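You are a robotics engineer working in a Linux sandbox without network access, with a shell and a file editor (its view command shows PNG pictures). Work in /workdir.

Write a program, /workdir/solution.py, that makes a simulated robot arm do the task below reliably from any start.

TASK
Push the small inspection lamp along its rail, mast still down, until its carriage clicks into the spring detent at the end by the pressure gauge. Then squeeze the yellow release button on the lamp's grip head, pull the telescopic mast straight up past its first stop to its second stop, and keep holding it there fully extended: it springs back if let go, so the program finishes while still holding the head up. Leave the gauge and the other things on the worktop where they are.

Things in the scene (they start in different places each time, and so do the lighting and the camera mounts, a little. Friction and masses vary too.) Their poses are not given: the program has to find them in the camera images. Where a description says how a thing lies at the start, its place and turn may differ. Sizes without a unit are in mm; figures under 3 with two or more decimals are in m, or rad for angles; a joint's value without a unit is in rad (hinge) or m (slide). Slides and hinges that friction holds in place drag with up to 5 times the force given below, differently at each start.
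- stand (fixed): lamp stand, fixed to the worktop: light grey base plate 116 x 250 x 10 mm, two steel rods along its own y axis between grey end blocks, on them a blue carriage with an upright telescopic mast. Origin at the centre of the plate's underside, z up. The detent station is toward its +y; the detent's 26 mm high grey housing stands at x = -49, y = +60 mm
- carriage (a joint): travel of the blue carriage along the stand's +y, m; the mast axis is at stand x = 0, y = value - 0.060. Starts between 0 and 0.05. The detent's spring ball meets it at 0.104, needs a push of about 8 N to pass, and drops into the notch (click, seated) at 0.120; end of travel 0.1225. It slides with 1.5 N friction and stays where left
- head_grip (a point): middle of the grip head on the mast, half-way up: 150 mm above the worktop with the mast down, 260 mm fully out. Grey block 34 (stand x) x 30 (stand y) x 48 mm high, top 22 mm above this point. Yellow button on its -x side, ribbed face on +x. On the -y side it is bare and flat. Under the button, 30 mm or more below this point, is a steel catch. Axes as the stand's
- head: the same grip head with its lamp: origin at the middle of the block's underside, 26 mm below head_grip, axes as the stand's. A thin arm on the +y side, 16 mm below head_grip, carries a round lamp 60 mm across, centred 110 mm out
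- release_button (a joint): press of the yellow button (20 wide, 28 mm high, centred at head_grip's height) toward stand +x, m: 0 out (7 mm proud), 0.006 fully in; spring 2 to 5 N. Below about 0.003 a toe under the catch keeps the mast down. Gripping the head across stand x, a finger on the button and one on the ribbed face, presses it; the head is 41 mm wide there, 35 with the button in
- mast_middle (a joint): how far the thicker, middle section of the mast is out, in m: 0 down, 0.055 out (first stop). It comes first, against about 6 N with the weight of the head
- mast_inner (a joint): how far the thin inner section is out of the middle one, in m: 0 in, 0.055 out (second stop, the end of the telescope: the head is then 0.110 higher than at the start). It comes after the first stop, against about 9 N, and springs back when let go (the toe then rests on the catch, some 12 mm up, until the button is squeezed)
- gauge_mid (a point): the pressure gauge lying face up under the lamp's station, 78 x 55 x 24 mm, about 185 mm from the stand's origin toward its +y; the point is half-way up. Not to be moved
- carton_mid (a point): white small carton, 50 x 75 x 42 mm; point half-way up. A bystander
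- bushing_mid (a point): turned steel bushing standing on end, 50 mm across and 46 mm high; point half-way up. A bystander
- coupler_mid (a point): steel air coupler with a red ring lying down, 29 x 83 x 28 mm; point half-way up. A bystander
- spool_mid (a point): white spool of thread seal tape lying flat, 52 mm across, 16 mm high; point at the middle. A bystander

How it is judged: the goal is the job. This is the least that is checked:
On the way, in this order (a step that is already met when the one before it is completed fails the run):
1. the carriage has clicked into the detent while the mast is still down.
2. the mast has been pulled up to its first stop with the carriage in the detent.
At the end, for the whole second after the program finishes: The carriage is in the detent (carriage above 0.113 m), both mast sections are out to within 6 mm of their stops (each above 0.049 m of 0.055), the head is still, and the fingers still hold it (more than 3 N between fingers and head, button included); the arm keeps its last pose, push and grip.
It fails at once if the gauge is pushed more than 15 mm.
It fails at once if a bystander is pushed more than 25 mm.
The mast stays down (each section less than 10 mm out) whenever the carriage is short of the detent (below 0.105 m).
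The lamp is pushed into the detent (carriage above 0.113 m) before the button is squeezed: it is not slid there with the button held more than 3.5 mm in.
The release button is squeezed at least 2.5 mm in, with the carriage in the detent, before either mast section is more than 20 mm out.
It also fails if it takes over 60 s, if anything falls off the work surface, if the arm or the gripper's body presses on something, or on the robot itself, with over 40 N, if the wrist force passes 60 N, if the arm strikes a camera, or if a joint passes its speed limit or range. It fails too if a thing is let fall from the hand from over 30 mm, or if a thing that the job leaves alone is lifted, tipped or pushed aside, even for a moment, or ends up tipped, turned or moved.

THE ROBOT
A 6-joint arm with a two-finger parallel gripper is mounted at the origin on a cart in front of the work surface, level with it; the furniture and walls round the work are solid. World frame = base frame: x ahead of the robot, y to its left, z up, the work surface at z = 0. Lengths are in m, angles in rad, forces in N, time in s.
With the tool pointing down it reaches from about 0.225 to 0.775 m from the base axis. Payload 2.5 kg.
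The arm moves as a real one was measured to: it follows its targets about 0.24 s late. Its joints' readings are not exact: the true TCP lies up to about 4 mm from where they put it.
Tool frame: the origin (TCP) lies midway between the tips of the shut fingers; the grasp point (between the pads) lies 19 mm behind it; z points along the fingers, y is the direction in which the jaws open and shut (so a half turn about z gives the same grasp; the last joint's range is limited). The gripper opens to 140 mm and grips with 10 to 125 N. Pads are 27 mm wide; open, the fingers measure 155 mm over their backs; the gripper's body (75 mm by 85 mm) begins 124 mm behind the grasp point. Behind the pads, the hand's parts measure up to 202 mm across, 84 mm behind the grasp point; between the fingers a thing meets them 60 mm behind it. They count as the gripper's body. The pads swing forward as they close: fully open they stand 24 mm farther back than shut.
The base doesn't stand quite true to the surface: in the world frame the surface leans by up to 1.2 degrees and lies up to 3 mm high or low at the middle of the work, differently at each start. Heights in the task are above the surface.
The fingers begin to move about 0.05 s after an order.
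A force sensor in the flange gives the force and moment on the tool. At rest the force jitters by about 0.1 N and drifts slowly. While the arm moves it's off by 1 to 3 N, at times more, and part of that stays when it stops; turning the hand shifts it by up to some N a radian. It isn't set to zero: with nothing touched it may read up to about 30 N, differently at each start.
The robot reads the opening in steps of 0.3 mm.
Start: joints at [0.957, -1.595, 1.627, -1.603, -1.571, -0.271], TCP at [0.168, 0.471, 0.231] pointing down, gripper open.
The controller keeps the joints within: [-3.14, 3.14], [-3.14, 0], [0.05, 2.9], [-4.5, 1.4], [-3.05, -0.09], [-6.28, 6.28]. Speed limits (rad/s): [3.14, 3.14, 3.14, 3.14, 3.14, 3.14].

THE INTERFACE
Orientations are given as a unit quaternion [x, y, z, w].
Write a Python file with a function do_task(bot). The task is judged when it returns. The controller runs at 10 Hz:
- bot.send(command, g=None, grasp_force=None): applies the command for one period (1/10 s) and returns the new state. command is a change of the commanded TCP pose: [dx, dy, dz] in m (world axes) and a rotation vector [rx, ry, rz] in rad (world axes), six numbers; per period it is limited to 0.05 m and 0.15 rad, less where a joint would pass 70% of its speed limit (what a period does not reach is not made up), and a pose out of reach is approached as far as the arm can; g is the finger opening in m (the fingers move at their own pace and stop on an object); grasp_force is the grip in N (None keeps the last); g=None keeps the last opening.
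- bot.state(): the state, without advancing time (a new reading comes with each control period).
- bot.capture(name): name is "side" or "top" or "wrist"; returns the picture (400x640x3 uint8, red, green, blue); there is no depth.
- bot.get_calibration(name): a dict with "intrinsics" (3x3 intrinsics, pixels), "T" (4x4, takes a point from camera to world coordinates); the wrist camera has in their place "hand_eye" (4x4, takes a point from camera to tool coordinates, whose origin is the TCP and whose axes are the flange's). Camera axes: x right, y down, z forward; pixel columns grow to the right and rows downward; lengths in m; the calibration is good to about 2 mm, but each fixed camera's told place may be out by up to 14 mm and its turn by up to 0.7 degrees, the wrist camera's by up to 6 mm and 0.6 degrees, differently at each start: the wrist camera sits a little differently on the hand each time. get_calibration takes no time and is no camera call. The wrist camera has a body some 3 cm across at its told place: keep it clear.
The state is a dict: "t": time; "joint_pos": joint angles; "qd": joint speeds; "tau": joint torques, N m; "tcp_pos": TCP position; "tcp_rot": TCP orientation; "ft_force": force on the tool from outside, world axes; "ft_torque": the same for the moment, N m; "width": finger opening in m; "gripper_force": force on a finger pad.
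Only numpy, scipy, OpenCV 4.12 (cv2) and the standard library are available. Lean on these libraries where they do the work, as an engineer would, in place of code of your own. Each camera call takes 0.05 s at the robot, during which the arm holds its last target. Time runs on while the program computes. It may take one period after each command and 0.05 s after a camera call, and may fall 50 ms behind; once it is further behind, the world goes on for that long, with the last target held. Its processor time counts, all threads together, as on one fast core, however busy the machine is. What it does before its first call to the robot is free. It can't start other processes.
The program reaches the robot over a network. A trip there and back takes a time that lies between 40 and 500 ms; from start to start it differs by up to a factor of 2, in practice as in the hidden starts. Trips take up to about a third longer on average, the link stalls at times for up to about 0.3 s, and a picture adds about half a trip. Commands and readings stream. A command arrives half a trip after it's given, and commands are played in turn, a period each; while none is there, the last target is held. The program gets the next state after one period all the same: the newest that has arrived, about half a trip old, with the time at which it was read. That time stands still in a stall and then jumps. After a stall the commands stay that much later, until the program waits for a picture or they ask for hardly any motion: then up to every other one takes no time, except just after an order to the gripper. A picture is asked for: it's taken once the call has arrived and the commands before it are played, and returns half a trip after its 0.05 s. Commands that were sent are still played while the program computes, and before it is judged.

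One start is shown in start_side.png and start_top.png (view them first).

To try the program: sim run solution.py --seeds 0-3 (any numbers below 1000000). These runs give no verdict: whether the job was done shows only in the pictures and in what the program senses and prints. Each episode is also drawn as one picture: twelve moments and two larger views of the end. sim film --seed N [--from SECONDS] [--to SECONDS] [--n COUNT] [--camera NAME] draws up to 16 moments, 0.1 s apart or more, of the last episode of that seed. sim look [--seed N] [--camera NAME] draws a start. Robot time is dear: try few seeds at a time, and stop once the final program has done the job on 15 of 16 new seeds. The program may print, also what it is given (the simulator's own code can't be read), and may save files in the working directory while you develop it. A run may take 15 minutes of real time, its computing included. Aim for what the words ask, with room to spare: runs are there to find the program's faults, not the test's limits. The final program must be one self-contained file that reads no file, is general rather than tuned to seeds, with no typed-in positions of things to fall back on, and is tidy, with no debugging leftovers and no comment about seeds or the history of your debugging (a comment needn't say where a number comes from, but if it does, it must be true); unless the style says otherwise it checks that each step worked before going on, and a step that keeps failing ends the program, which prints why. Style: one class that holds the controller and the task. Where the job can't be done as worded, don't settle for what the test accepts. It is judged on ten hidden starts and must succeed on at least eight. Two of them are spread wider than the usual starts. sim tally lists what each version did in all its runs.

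View /workdir/start_side.png

View /workdir/start_top.png

```bash
cd /workdir; ls -la; sim --help; sim run --help; sim look --help; sim film --help; nproc; python -V
```

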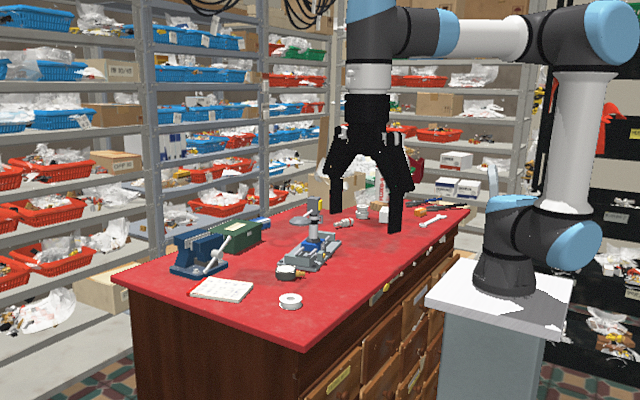

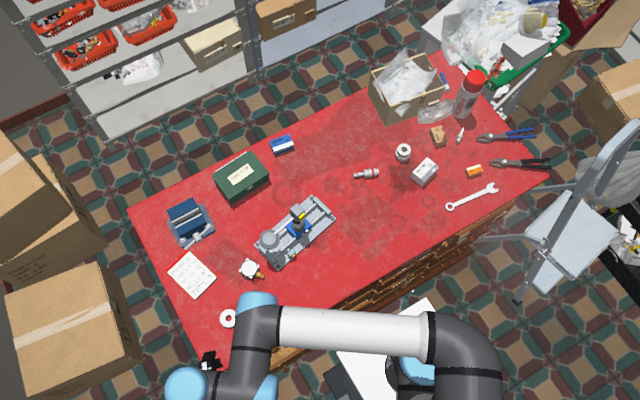

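```text
total 936
drwxr-xr-x  3 agent agent   4096 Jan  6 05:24 .
drwxr-xr-x 23 root  root    4096 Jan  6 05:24 ..
drwxr-xr-x  2 agent agent   4096 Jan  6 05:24 pics
-rw-r--r--  1 agent agent 486928 Jan  1  1970 start_side.png
-rw-r--r--  1 agent agent 457067 Jan  1  1970 start_top.png
usage: sim [-h] {run,look,film,tally} ...

positional arguments:
  {run,look,film,tally}

options:
  -h, --help            show this help message and exit
usage: sim run [-h] [--seeds SEEDS] [--film] program

positional arguments:
  program

options:
  -h, --help     show this help message and exit
  --seeds SEEDS
  --film
usage: sim look [-h] [--seed SEED] [--camera CAMERA]

options:
  -h, --help       show this help message and exit
  --seed SEED
  --camera CAMERA
usage: sim film [-h] [--seed SEED] [--from START] [--to STOP] [--n N]
                [--camera CAMERA]

options:
  -h, --help       show this help message and exit
  --seed SEED
  --from START
  --to STOP
  --n N
  --camera CAMERA
4
Python 3.13.15
```

```bash
cd /workdir; for s in 1 2 3 4 5 6; do sim look --seed $s --camera top; done; sim look --seed 1 --camera wrist; ls pics; sim tally; python -c "import cv2,scipy;print(cv2.__version__,scipy.__version__)"; pip list 2>/dev/null
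```

```text
picture: /workdir/pics/look_1.png
picture: /workdir/pics/look_2.png
picture: /workdir/pics/look_3.png
picture: /workdir/pics/look_4.png
picture: /workdir/pics/look_5.png
picture: /workdir/pics/look_6.png
picture: /workdir/pics/look_7.png
look_1.png
look_2.png
look_3.png
look_4.png
look_5.png
look_6.png
look_7.png
no runs yet
4.12.0 1.16.1
```

```bash
cd /workdir; python -c "
import cv2,numpy as np
I=[cv2.imread(f'pics/look_{i}.png') for i in range(1,7)];print(I[0].shape)
cv2.imwrite('m.png',np.vstack([np.hstack(I[i:i+2]) for i in (0,2,4)]))"
```

View /workdir/m.png

View /workdir/pics/look_7.png

```text
(400, 640, 3)
```

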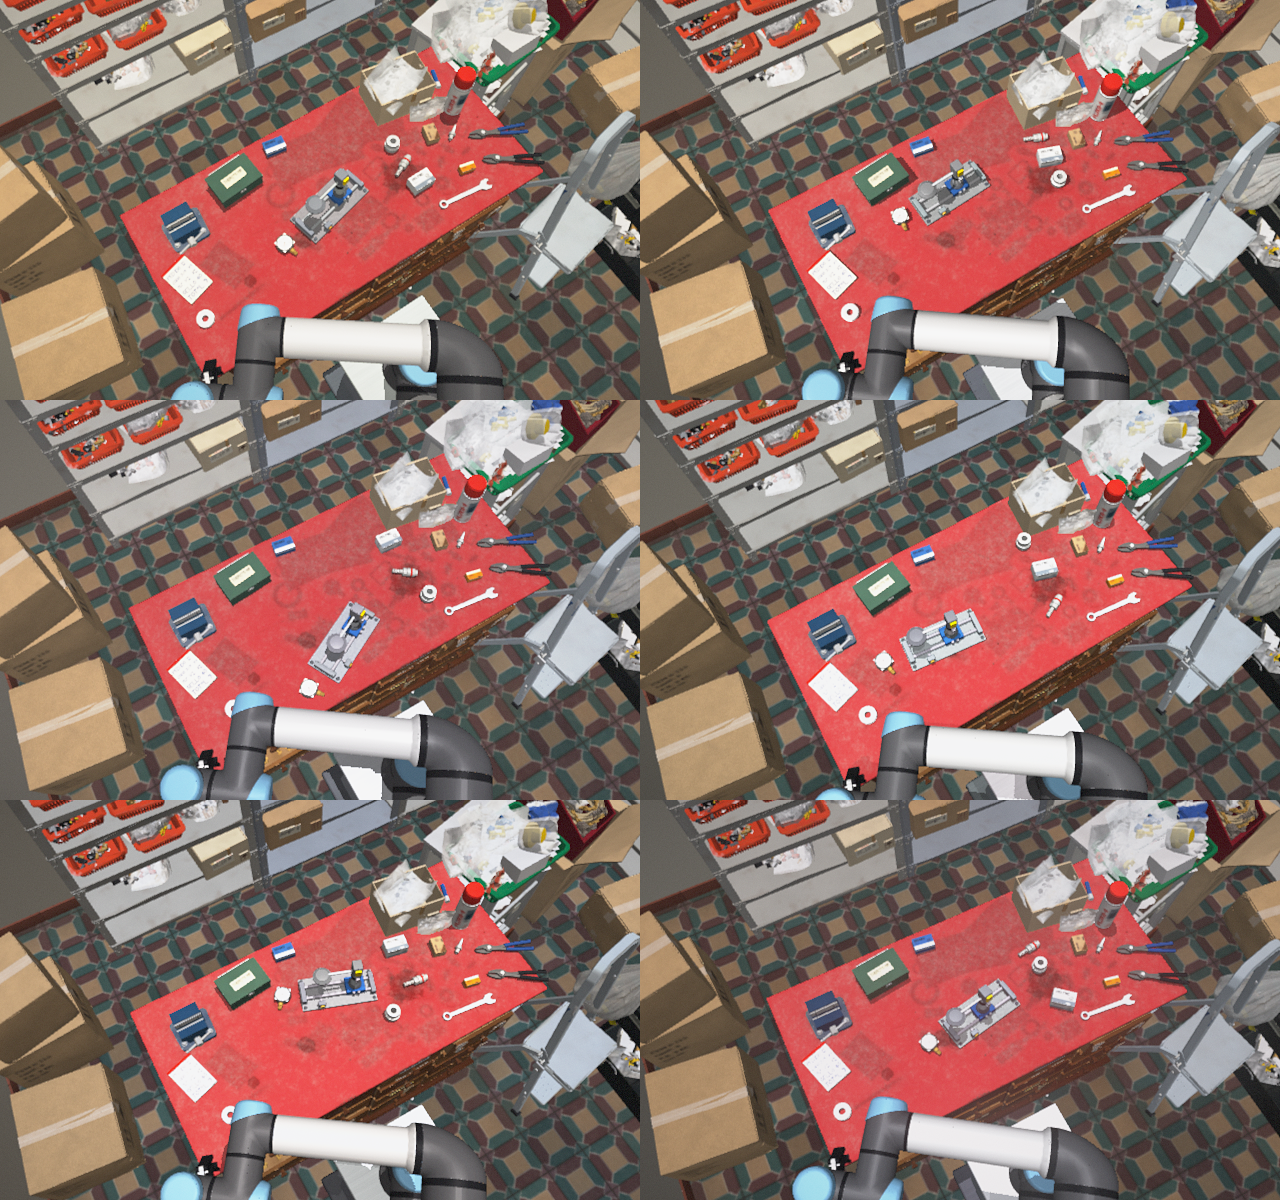

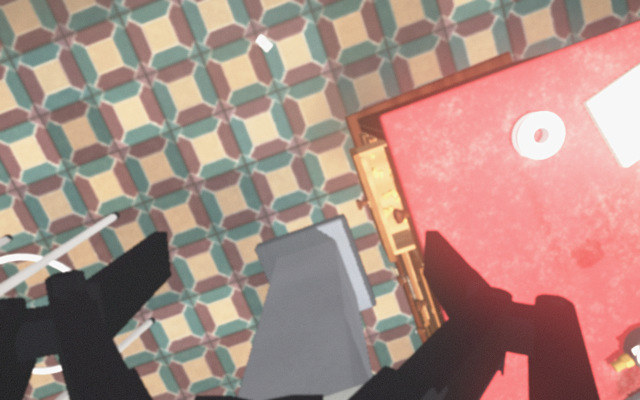

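```bash
cd /workdir; mkdir -p d; cat > p0.py <<'E'
import numpy as np, cv2, pickle
def do_task(bot):
    np.set_printoptions(precision=4,suppress=True)
    print(bot.state())
    for n in ("top","side","wrist"):
        print(n,bot.get_calibration(n))
    pickle.dump((bot.capture("top"),bot.get_calibration("top"),bot.capture("side"),bot.get_calibration("side")),open("d/p0.pk","wb"))
    print(bot.state()['t'])
E
sim run p0.py --seeds 1
```

```text
seed 1: ran (1.71 s)
  peaks (forces smoothed over 0.04 s; joint_speed as a share of its limit): {'wrist_N': 0.05, 'joint_speed': 0.0}
  printed:
    {'t': 0.0, 'joint_pos': array([ 0.9567, -1.5945,  1.6272, -1.6035, -1.5708, -0.2713]), 'qd': array([-0.0005,  0.0008, -0.0028,  0.0003,  0.0033,  0.0026]), 'tau': array([ -0.4326, -22.0607, -23.7098,  -2.6985,   0.0089,   0.0376]), 'tcp_pos': array([0.1681, 0.4709, 0.2312]), 'tcp_rot': array([0.8174, 0.5761, 0.    , 0.    ]), 'ft_force': array([ 0.5847, -5.4459, -2.2476]), 'ft_torque': array([-0.0512,  0.0237, -0.0592]), 'gripper_force': 0.0, 'width': 0.13999999999999999}
    top {'intrinsics': array([[533.1891,   0.    , 312.1812],
           [  0.    , 533.1891, 204.1145],
           [  0.    ,   0.    ,   1.    ]]), 'T': array([[-0.5309, -0.7914,  0.303 ,  0.0426],
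           [-0.8474,  0.4971, -0.1864,  0.3054],
           [-0.0031, -0.3557, -0.9346,  1.5974],
           [ 0.    ,  0.    ,  0.    ,  1.    ]])}
    side {'intrinsics': array([[471.8061,   0.    , 314.7967],
           [  0.    , 471.8061, 206.1463],
           [  0.    ,   0.    ,   1.    ]]), 'T': array([[-0.8674, -0.1511,  0.4742, -0.1596],
           [-0.4976,  0.2426, -0.8328,  1.2045],
           [ 0.0108, -0.9583, -0.2856,  0.5189],
           [ 0.    ,  0.    ,  0.    ,  1.    ]])}
    wrist {'intrinsics': array([[383.4922,   0.    , 326.0641],
           [  0.    , 383.4922, 196.8698],
           [  0.    ,   0.    ,   1.    ]]), 'hand_eye': array([[ 0.0005, -0.9742, -0.2257,  0.0758],
           [ 1.    ,  0.0007, -0.0008,  0.0129],
           [ 0.0009, -0.2257,  0.9742, -0.2245],
           [ 0.    ,  0.    ,  0.    ,  1.    ]])}
    0.3417
1 run
```

```bash
cd /workdir; cat > coarse.py <<'E'
import numpy as np, cv2
def project(P,K,T):
    c=(P-T[:3,3])@T[:3,:3]
    return c[...,:2]/c[...,2:]*[K[0,0],K[1,1]]+K[:2,2]
def coarse(img,K,T,dbg=False):
    step=0.004
    xs=np.arange(0.1,1.0,step); ys=np.arange(-0.6,0.6,step)
    X,Y=np.meshgrid(xs,ys)
    uv=project(np.dstack([X,Y,np.full_like(X,0.012)]),K,T).astype(np.float32)
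    plan=cv2.remap(img,uv,None,cv2.INTER_LINEAR).astype(np.float32)+1
    r,g,b=cv2.split(plan)
    red=np.clip(((r-np.maximum(g,b))/r-0.15)/0.2,0,1)
    blue=np.clip(((b-r)/b-0.3)/0.2,0,1)
    n=60
    u,v=np.meshgrid(np.arange(-n,n+1)*step,np.arange(-n,n+1)*step)
    best=[]
    for yaw in np.radians(np.arange(0,360,5)):
        x=u*np.cos(yaw)+v*np.sin(yaw); y=-u*np.sin(yaw)+v*np.cos(yaw)
        box=lambda a,b,c=0:((abs(x)<a)&(abs(y-c)<b)).astype(np.float32)
        unit=lambda k:k/k.sum()
        k=unit(box(.078,.145)-box(.06,.127))-unit(box(.056,.123))-0.2*unit(box(.02,.02,.185))
        s=cv2.filter2D(red,-1,k)+0.5*cv2.filter2D(blue,-1,unit(box(.045,.05,-.035)))
        _,m,_,(i,j)=cv2.minMaxLoc(s)
        best.append((m,xs[i],ys[j],yaw))
    best.sort(reverse=True)
    if dbg: return best,plan
    return best[0]
E
python -c "
from coarse import *
import pickle,time
im,c,_,_=pickle.load(open('d/p0.pk','rb'))
for i in range(1,7):
    im=cv2.imread(f'pics/look_{i}.png')[...,::-1].copy()
    t=time.time();b,p=coarse(im,c['intrinsics'],c['T'],True);print(time.time()-t,np.round(b[0],3),np.round([x for x in b if np.cos(x[3]-b[0][3])<0][0],3))
"
cat coarse.py > p1.py; cat >> p1.py <<'E'
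import pickle
from scipy.spatial.transform import Rotation as Ro
def do_task(bot):
    c=bot.get_calibration("top"); top=bot.capture("top")
    m,x,y,yaw=coarse(top,c['intrinsics'],c['T']); print(m,x,y,yaw)
    s=bot.state(); cur=[s['tcp_pos'].copy(),Ro.from_quat(s['tcp_rot'])]
    S=Ro.from_euler('z',yaw); o=np.array([x,y,0])
    log=[]
    def go(p,R):
        d=p-cur[0]; w=(R*cur[1].inv()).as_rotvec()
        n=int(max(np.linalg.norm(d)/0.02,np.linalg.norm(w)/0.07))+3
        f=np.diff((1-np.cos(np.linspace(0,np.pi,n+1)))/2)
        for k in f: log.append(bot.send(np.r_[d*k,w*k]))
        cur[:]=p,R
        for k in range(8): log.append(bot.send(np.zeros(6)))
    down=lambda a:S*Ro.from_euler('z',a)*Ro.from_quat([1,0,0,0])
    views=[]
    go(cur[0]+[0,0,.04],cur[1])
    for p,a in [((0,0,.24),90),((-.07,-.06,.22),90),((0,-.12,.21),90),((-.06,-.03,.22),180),((0,-.08,.21),180),((0,-.06,.21),270)]:
        go(o+S.apply(p),down(np.radians(a)))
        im=bot.capture("wrist"); s=bot.send(np.zeros(6)); print(s['t'],s['tcp_pos']-cur[0],s['ft_force'],s['joint_pos'])
        views.append((im,s))
    pickle.dump(dict(views=views,cal=bot.get_calibration("wrist"),c=(x,y,yaw),log=log,top=(top,c)),open("d/p1.pk","wb"))
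    I=[v[0][...,::-1] for v in views]
    cv2.imwrite('m.png',np.vstack([np.hstack(I[i:i+2]) for i in (0,2,4)]))
E
```

```text
0.4265763759613037 [ 1.01   0.528 -0.056  0.262] [ 0.771  0.528 -0.06   3.403]
0.42806196212768555 [ 0.955  0.6   -0.028  0.   ] [ 0.728  0.6   -0.028  3.142]
0.43129825592041016 [ 1.04   0.404 -0.032  0.436] [ 0.791  0.404 -0.032  3.578]
0.4678211212158203 [1.006 0.476 0.076 6.109] [0.765 0.476 0.076 2.967]
0.4621865749359131 [ 0.939  0.56  -0.108  5.847] [0.703 0.68  0.356 1.222]
0.4706254005432129 [ 0.963  0.492 -0.072  0.087] [ 0.804  0.488 -0.072  3.229]
```

```bash
cd /workdir; sim run p1.py --seeds 1
```

View /workdir/m.png

```text
seed 1: ran (20.28 s, 0.49 s of it while the program computed)
  peaks (forces smoothed over 0.04 s; joint_speed as a share of its limit): {'wrist_N': 0.8, 'joint_speed': 0.31}
  printed:
    1.010204792022705 0.5280000000000004 -0.055999999999999495 0.2617993877991494
    6.2833 [-3.83129495e-06  9.38270752e-06  2.90913228e-05] [ 2.28163653 -1.5666095  -2.31925491] [-0.360804 -1.519524  1.528572 -1.579848 -1.570764 -2.19336 ]
    8.075 [6.00137010e-07 1.38029074e-05 1.55103675e-06] [ 3.72852733 -1.7117077  -1.71095651] [-0.545436 -1.60818   1.669008 -1.631568 -1.570788 -2.378016]
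    9.9 [-1.72034158e-05  4.44692426e-06  5.77103002e-06] [ 2.82834713 -1.6075452  -1.82354239] [-0.5295   -1.385616  1.454184 -1.63932  -1.570776 -2.362056]
    13.525 [1.09295984e-06 6.48483294e-06 5.27315320e-06] [-0.86323565  6.57671242 -2.29089599] [-0.485328 -1.622016  1.682172 -1.630908 -1.570788 -3.88866 ]
    15.2333 [-1.13253467e-05  8.93457520e-06  1.14002626e-05] [-1.63093848  7.07900868 -1.71287314] [-0.477864 -1.434624  1.5117   -1.647828 -1.5708   -3.881232]
    18.8667 [ 9.49832387e-06 -2.68101248e-07  7.13561966e-06] [-9.46303516  1.33459072 -1.82669231] [-0.450336 -1.457124  1.537272 -1.650948 -1.570824 -5.424492]
seed 1 drawn, picture: /workdir/pics/film_2_1.png
1 run
```

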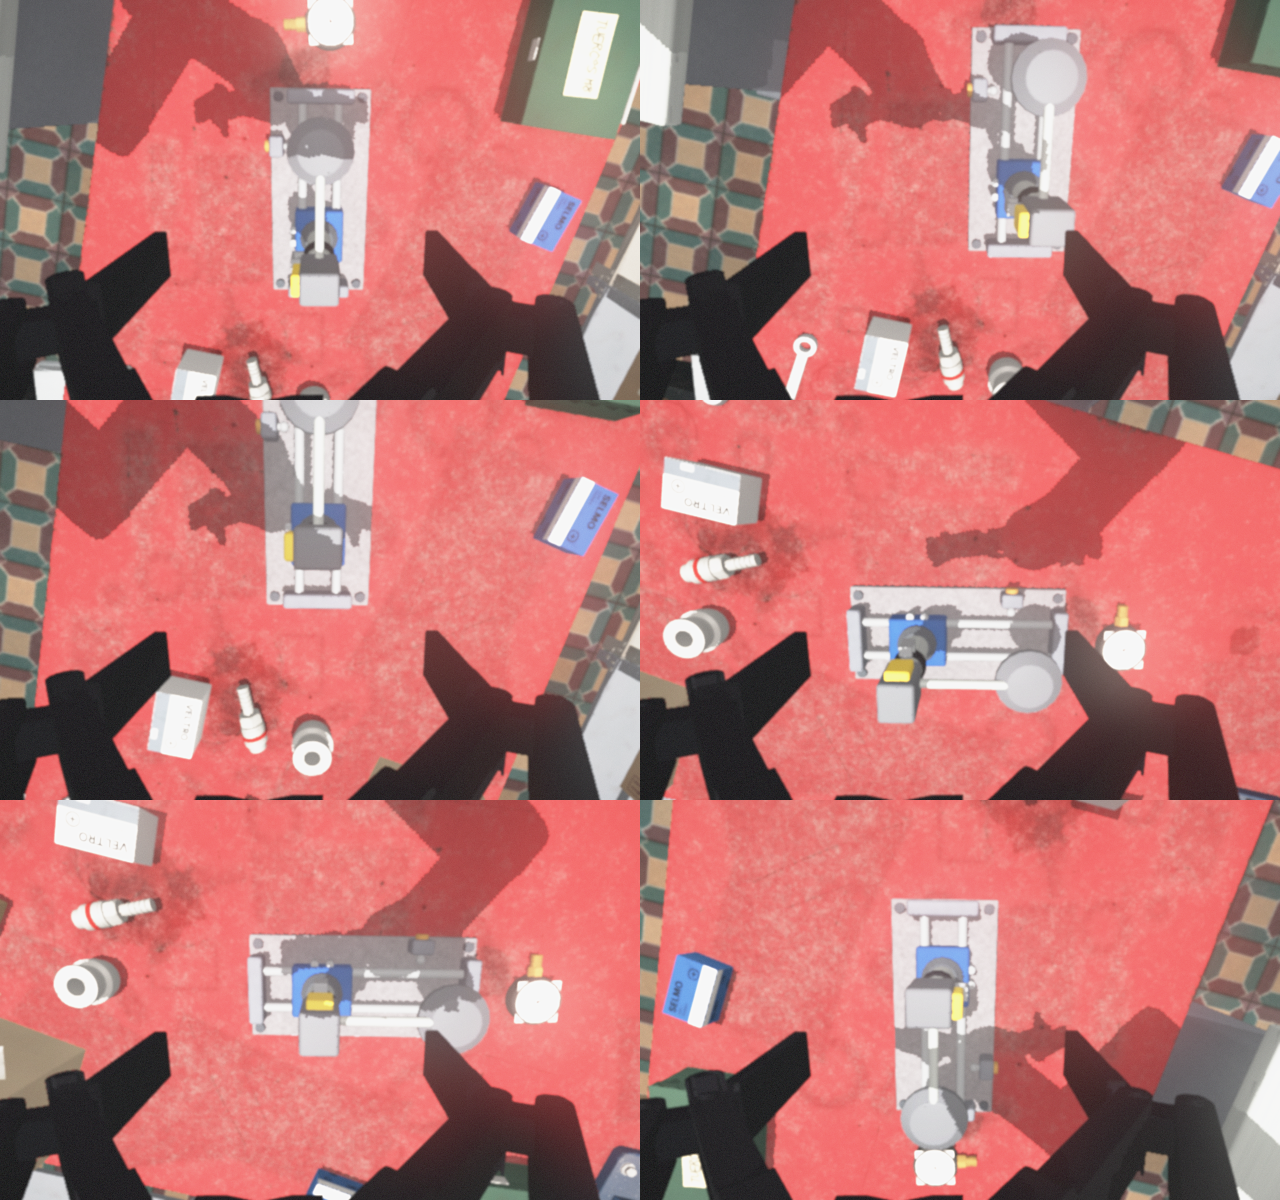

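```bash
cd /workdir; cat > vis.py <<'E'
import itertools
import numpy as np, cv2
from scipy.optimize import least_squares
from scipy.spatial.transform import Rotation
def pose(R,p):
    T=np.eye(4);T[:3,:3]=R.as_matrix();T[:3,3]=p;return T
def project(P,K,T):
    c=(P-T[:3,3])@T[:3,:3]
    return c[...,:2]/c[...,2:]*[K[0,0],K[1,1]]+K[:2,2]
PLATE=np.array([.058,.125,.010])
BUTTON=np.array(list(itertools.product((-.024,-.017),(-.01,.01),(.136,.164))))
class V:
    def __init__(s,cal,x,y,yaw):
        s.K=cal['intrinsics'];s.he=cal['hand_eye'];s.views=[]
        s.m=np.r_[x,y,0,0,0,yaw,np.zeros(6),0,0.025]
    def stand(s,m): return pose(Rotation.from_rotvec([m[3],m[4],0])*Rotation.from_euler('z',m[5]),m[:3])
    def cam(s,m,tool): return np.linalg.inv(s.stand(m))@tool@s.he@pose(Rotation.from_rotvec(m[9:12]),m[6:9])
    def edges(s,img,tool,reach):
        C=s.cam(s.m,tool);P=[];N=[]
        for ax,sg in itertools.product((0,1),(-1,1)):
            al=np.linspace(-.118,.118,30) if ax==0 else np.r_[np.linspace(-.054,-.044,5),np.linspace(.044,.054,5)]
            p=np.zeros((len(al),3));p[:,ax]=sg*PLATE[ax];p[:,1-ax]=al
            p[:,2]=0 if sg*C[ax,3]>PLATE[ax] else PLATE[2]
            t=np.zeros(3);t[1-ax]=1e-3;o=np.zeros(3);o[ax]=sg*1e-3
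            u=project(p,s.K,C);d=project(p+t,s.K,C)-u;n=d[:,::-1]*[1,-1];n/=np.linalg.norm(n,axis=1,keepdims=True)
            n*=np.sign(np.sum(n*(project(p+o,s.K,C)-u),1,keepdims=True));P.append(p);N.append(n)
        P=np.vstack(P);N=np.vstack(N);U=project(P,s.K,C)
        off=np.arange(-reach-4,reach+4.1,.5)
        uv=(U[:,None]+off[:,None]*N[:,None]).astype(np.float32)
        pr=cv2.remap(img.astype(np.float32),uv,None,cv2.INTER_LINEAR)
        ex=pr[...,0]-pr[...,1:].max(-1);red=ex/(pr[...,0]+10)
        out=[]
        for i in range(len(P)):
            a,b=red[i,:-12],red[i,12:]
            sc=np.where((a<.15)&(b>.2)&(pr[i,:-12,1]>60),b-a,0);
            if sc.max()<.12: continue
            j=np.argmax(sc)
            g=np.clip(np.diff(ex[i,max(j-2,0):j+15]),0,None)**2
            o=off[max(j-2,0):j+15];e=g@(o[1:]-.25)/g.sum()
            out.append(np.r_[P[i],N[i],U[i]+e*N[i]])
        return np.array(out).reshape(-1,7)
    def button(s,img,tool):
        C=s.cam(s.m,tool)
        if C[0,3]>-.02: return None
        f=img.astype(np.float32);y=(f[...,1]-f[...,2])/(f[...,1]+10)
        mask=((y>.2)&(f[...,1]>.75*f[...,0])&(f[...,0]>.9*f[...,1])).astype(np.uint8)
        n,lab,st,ce=cv2.connectedComponentsWithStats(mask)
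        qs=np.linspace(-.01,.13,71)
        tr=project(BUTTON.mean(0)+np.outer(qs-.06,[0,1,0]),s.K,C)
        c=[i for i in range(1,n) if np.linalg.norm(tr-ce[i],axis=1).min()<15]
        if not c: return None
        i=max(c,key=lambda i:st[i,4]);s.dbg=(st[i],)
        return ce[i]
    def bproj(s,C,q):
        h=cv2.convexHull(project(BUTTON+[0,q-.06,0],s.K,C).astype(np.float32))
        u=project(BUTTON+[0,q-.06,0],s.K,C);u=u[cv2.convexHull(u.astype(np.float32),returnPoints=False)[:,0]]
        return (u.max(0)+u.min(0))/2,cv2.contourArea(h)
    def fit(s,reaches=(30,10,4,4)):
        for reach in reaches:
            E=[s.edges(i,t,reach) for i,t in s.views]
            B=[s.button(i,t) if reach<5 else None for i,t in s.views]
            def res(m):
                r=[m[2:5]/[.003,.012,.012],m[6:9]/.003,m[9:12]/.005,[m[12]/.5,(m[13]-.025)/.1]]
                for (im,t),e,b in zip(s.views,E,B):
                    C=s.cam(m,t)
                    r.append(np.sum((project(e[:,:3],s.K,C)-e[:,5:])*e[:,3:5],1)+m[12])
                    if b is not None: r.append(s.bproj(C,m[13])[0]-b)
                return np.concatenate(r)
            o=least_squares(res,s.m,loss='soft_l1' if reach>5 else 'cauchy',f_scale=1.,x_scale='jac',max_nfev=25)
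            s.m=o.x
        s.E,s.B,s.r=E,B,o.fun
E
cat > t.py <<'E'
from vis import *
import pickle,time
np.set_printoptions(precision=2,suppress=True,linewidth=200)
D=pickle.load(open('d/p1.pk','rb'))
W=[(im,pose(Rotation.from_quat(s['tcp_rot']),s['tcp_pos'])) for im,s in D['views']]
for sub in [(0,),(1,3),(1,4),(0,1,4),(1,2,3,4),(0,5),range(6)]:
    v=V(D['cal'],*D['c']);v.views=[W[i] for i in sub];t=time.time();v.fit()
    S=v.stand(v.m)
    print(sub,v.m*1000,np.median(abs(v.r)),round(time.time()-t,2),(S@[0,.06,.15,1])[:3]*1000)
O=[]
for (im,t),e,b in zip(v.views,v.E,v.B):
    C=v.cam(v.m,t);r=np.sum((project(e[:,:3],v.K,C)-e[:,5:])*e[:,3:5],1)+v.m[12]
    print(len(e),np.median(r),np.median(abs(r)),b,v.bproj(C,v.m[13]), v.dbg if v.button(im,t) is not None else '')
    o=cv2.resize(im[...,::-1],None,fx=3,fy=3,interpolation=cv2.INTER_CUBIC)
    d=lambda p,c:[cv2.circle(o,tuple(int(k) for k in (u+.5)*3),2,c,-1) for u in p]
    d(e[:,5:],(0,255,0));d(project(BUTTON+[0,v.m[13]-.06,0],v.K,C),(255,0,0))
    d(project(np.array(list(itertools.product((-.017,.017),(-.015,.015),(.124,.172))))+[0,v.m[13]-.06,0],v.K,C),(0,0,255))
    c=project(np.array([0,v.m[13]-.06,.08]),v.K,C)*3
    O.append(cv2.getRectSubPix(o,(560,560),tuple(c)))
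cv2.imwrite('m.png',np.vstack([np.hstack(O[:3]),np.hstack(O[3:])]))
E
python t.py
```

View /workdir/m.png

```text
(0,) [538.96 -80.62   0.15   0.35  12.54 247.     0.    -0.03   0.15  -0.29   1.01   0.22  37.94  25.  ] 0.0853874172927582 0.05 [526.17 -22.49 150.34]
(1, 3) [542.2  -76.18   0.16   2.87  23.23 247.86   3.01  -2.51  -0.18   2.03   3.37   0.39 -31.97  16.02] 0.15718484259478338 0.15 [530.97 -18.44 150.63]
(1, 4) [542.27 -76.52  -0.03  -0.82  21.11 247.76   2.24  -2.59  -0.38   0.78   4.95   0.23  18.6   15.44] 0.120575705748765 0.13 [530.72 -18.23 150.2 ]
(0, 1, 4) [542.2  -76.52   0.12   0.38  21.05 248.94   1.81  -2.56  -0.22   0.86   6.04  -0.72 -12.77  15.59] 0.11010497039167352 0.15 [530.58 -18.43 150.42]
(1, 2, 3, 4) [542.33 -76.65   0.26   2.23  22.91 244.21   2.65  -2.39  -0.07   1.63   3.69   3.91 -98.56  16.06] 0.13866596002174236 0.25 [531.26 -18.77 150.69]
(0, 5) [542.   -76.55  -0.22  -0.22  18.96 247.64   3.47  -2.06  -0.57   1.95   2.15   0.03  69.93  15.99] 0.09565867432382724 0.12 [530.13 -18.35 150.02]
range(0, 6) [ 542.12  -76.6     0.4     0.89   21.91  246.41    2.15   -3.06    0.05    0.08    4.91    1.81 -129.36   15.79] 0.12824076106545818 0.31 [530.77 -18.55 150.73]
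80 -0.053201659298676034 0.11757092854115386 None (array([296.22, 279.94]), 312.7724220766686) 
75 -0.004225788775333222 0.13949130538935398 [381.71 220.97] (array([381.64, 221.04]), 453.9085457101464) (array([374, 204,  16,  35, 449], dtype=int32),)
62 0.00014666991609336988 0.07168630639272466 None (array([290.35, 146.66]), 367.92413448076695) 
51 0.21835234391603728 0.2754510276763469 [258.68 270.35] (array([258.62, 270.02]), 603.6212036740035) (array([243, 258,  31,  24, 612], dtype=int32),)
67 0.025988136995971717 0.14353692299073342 [319.57 201.49] (array([319.56, 201.71]), 497.85201916866936) (array([305, 192,  29,  19, 496], dtype=int32),)
76 -0.06483762054583612 0.11635231233896057 [317.02 203.51] (array([317.26, 203.66]), 350.3733807045501) (array([311, 187,  13,  34, 364], dtype=int32),)
```

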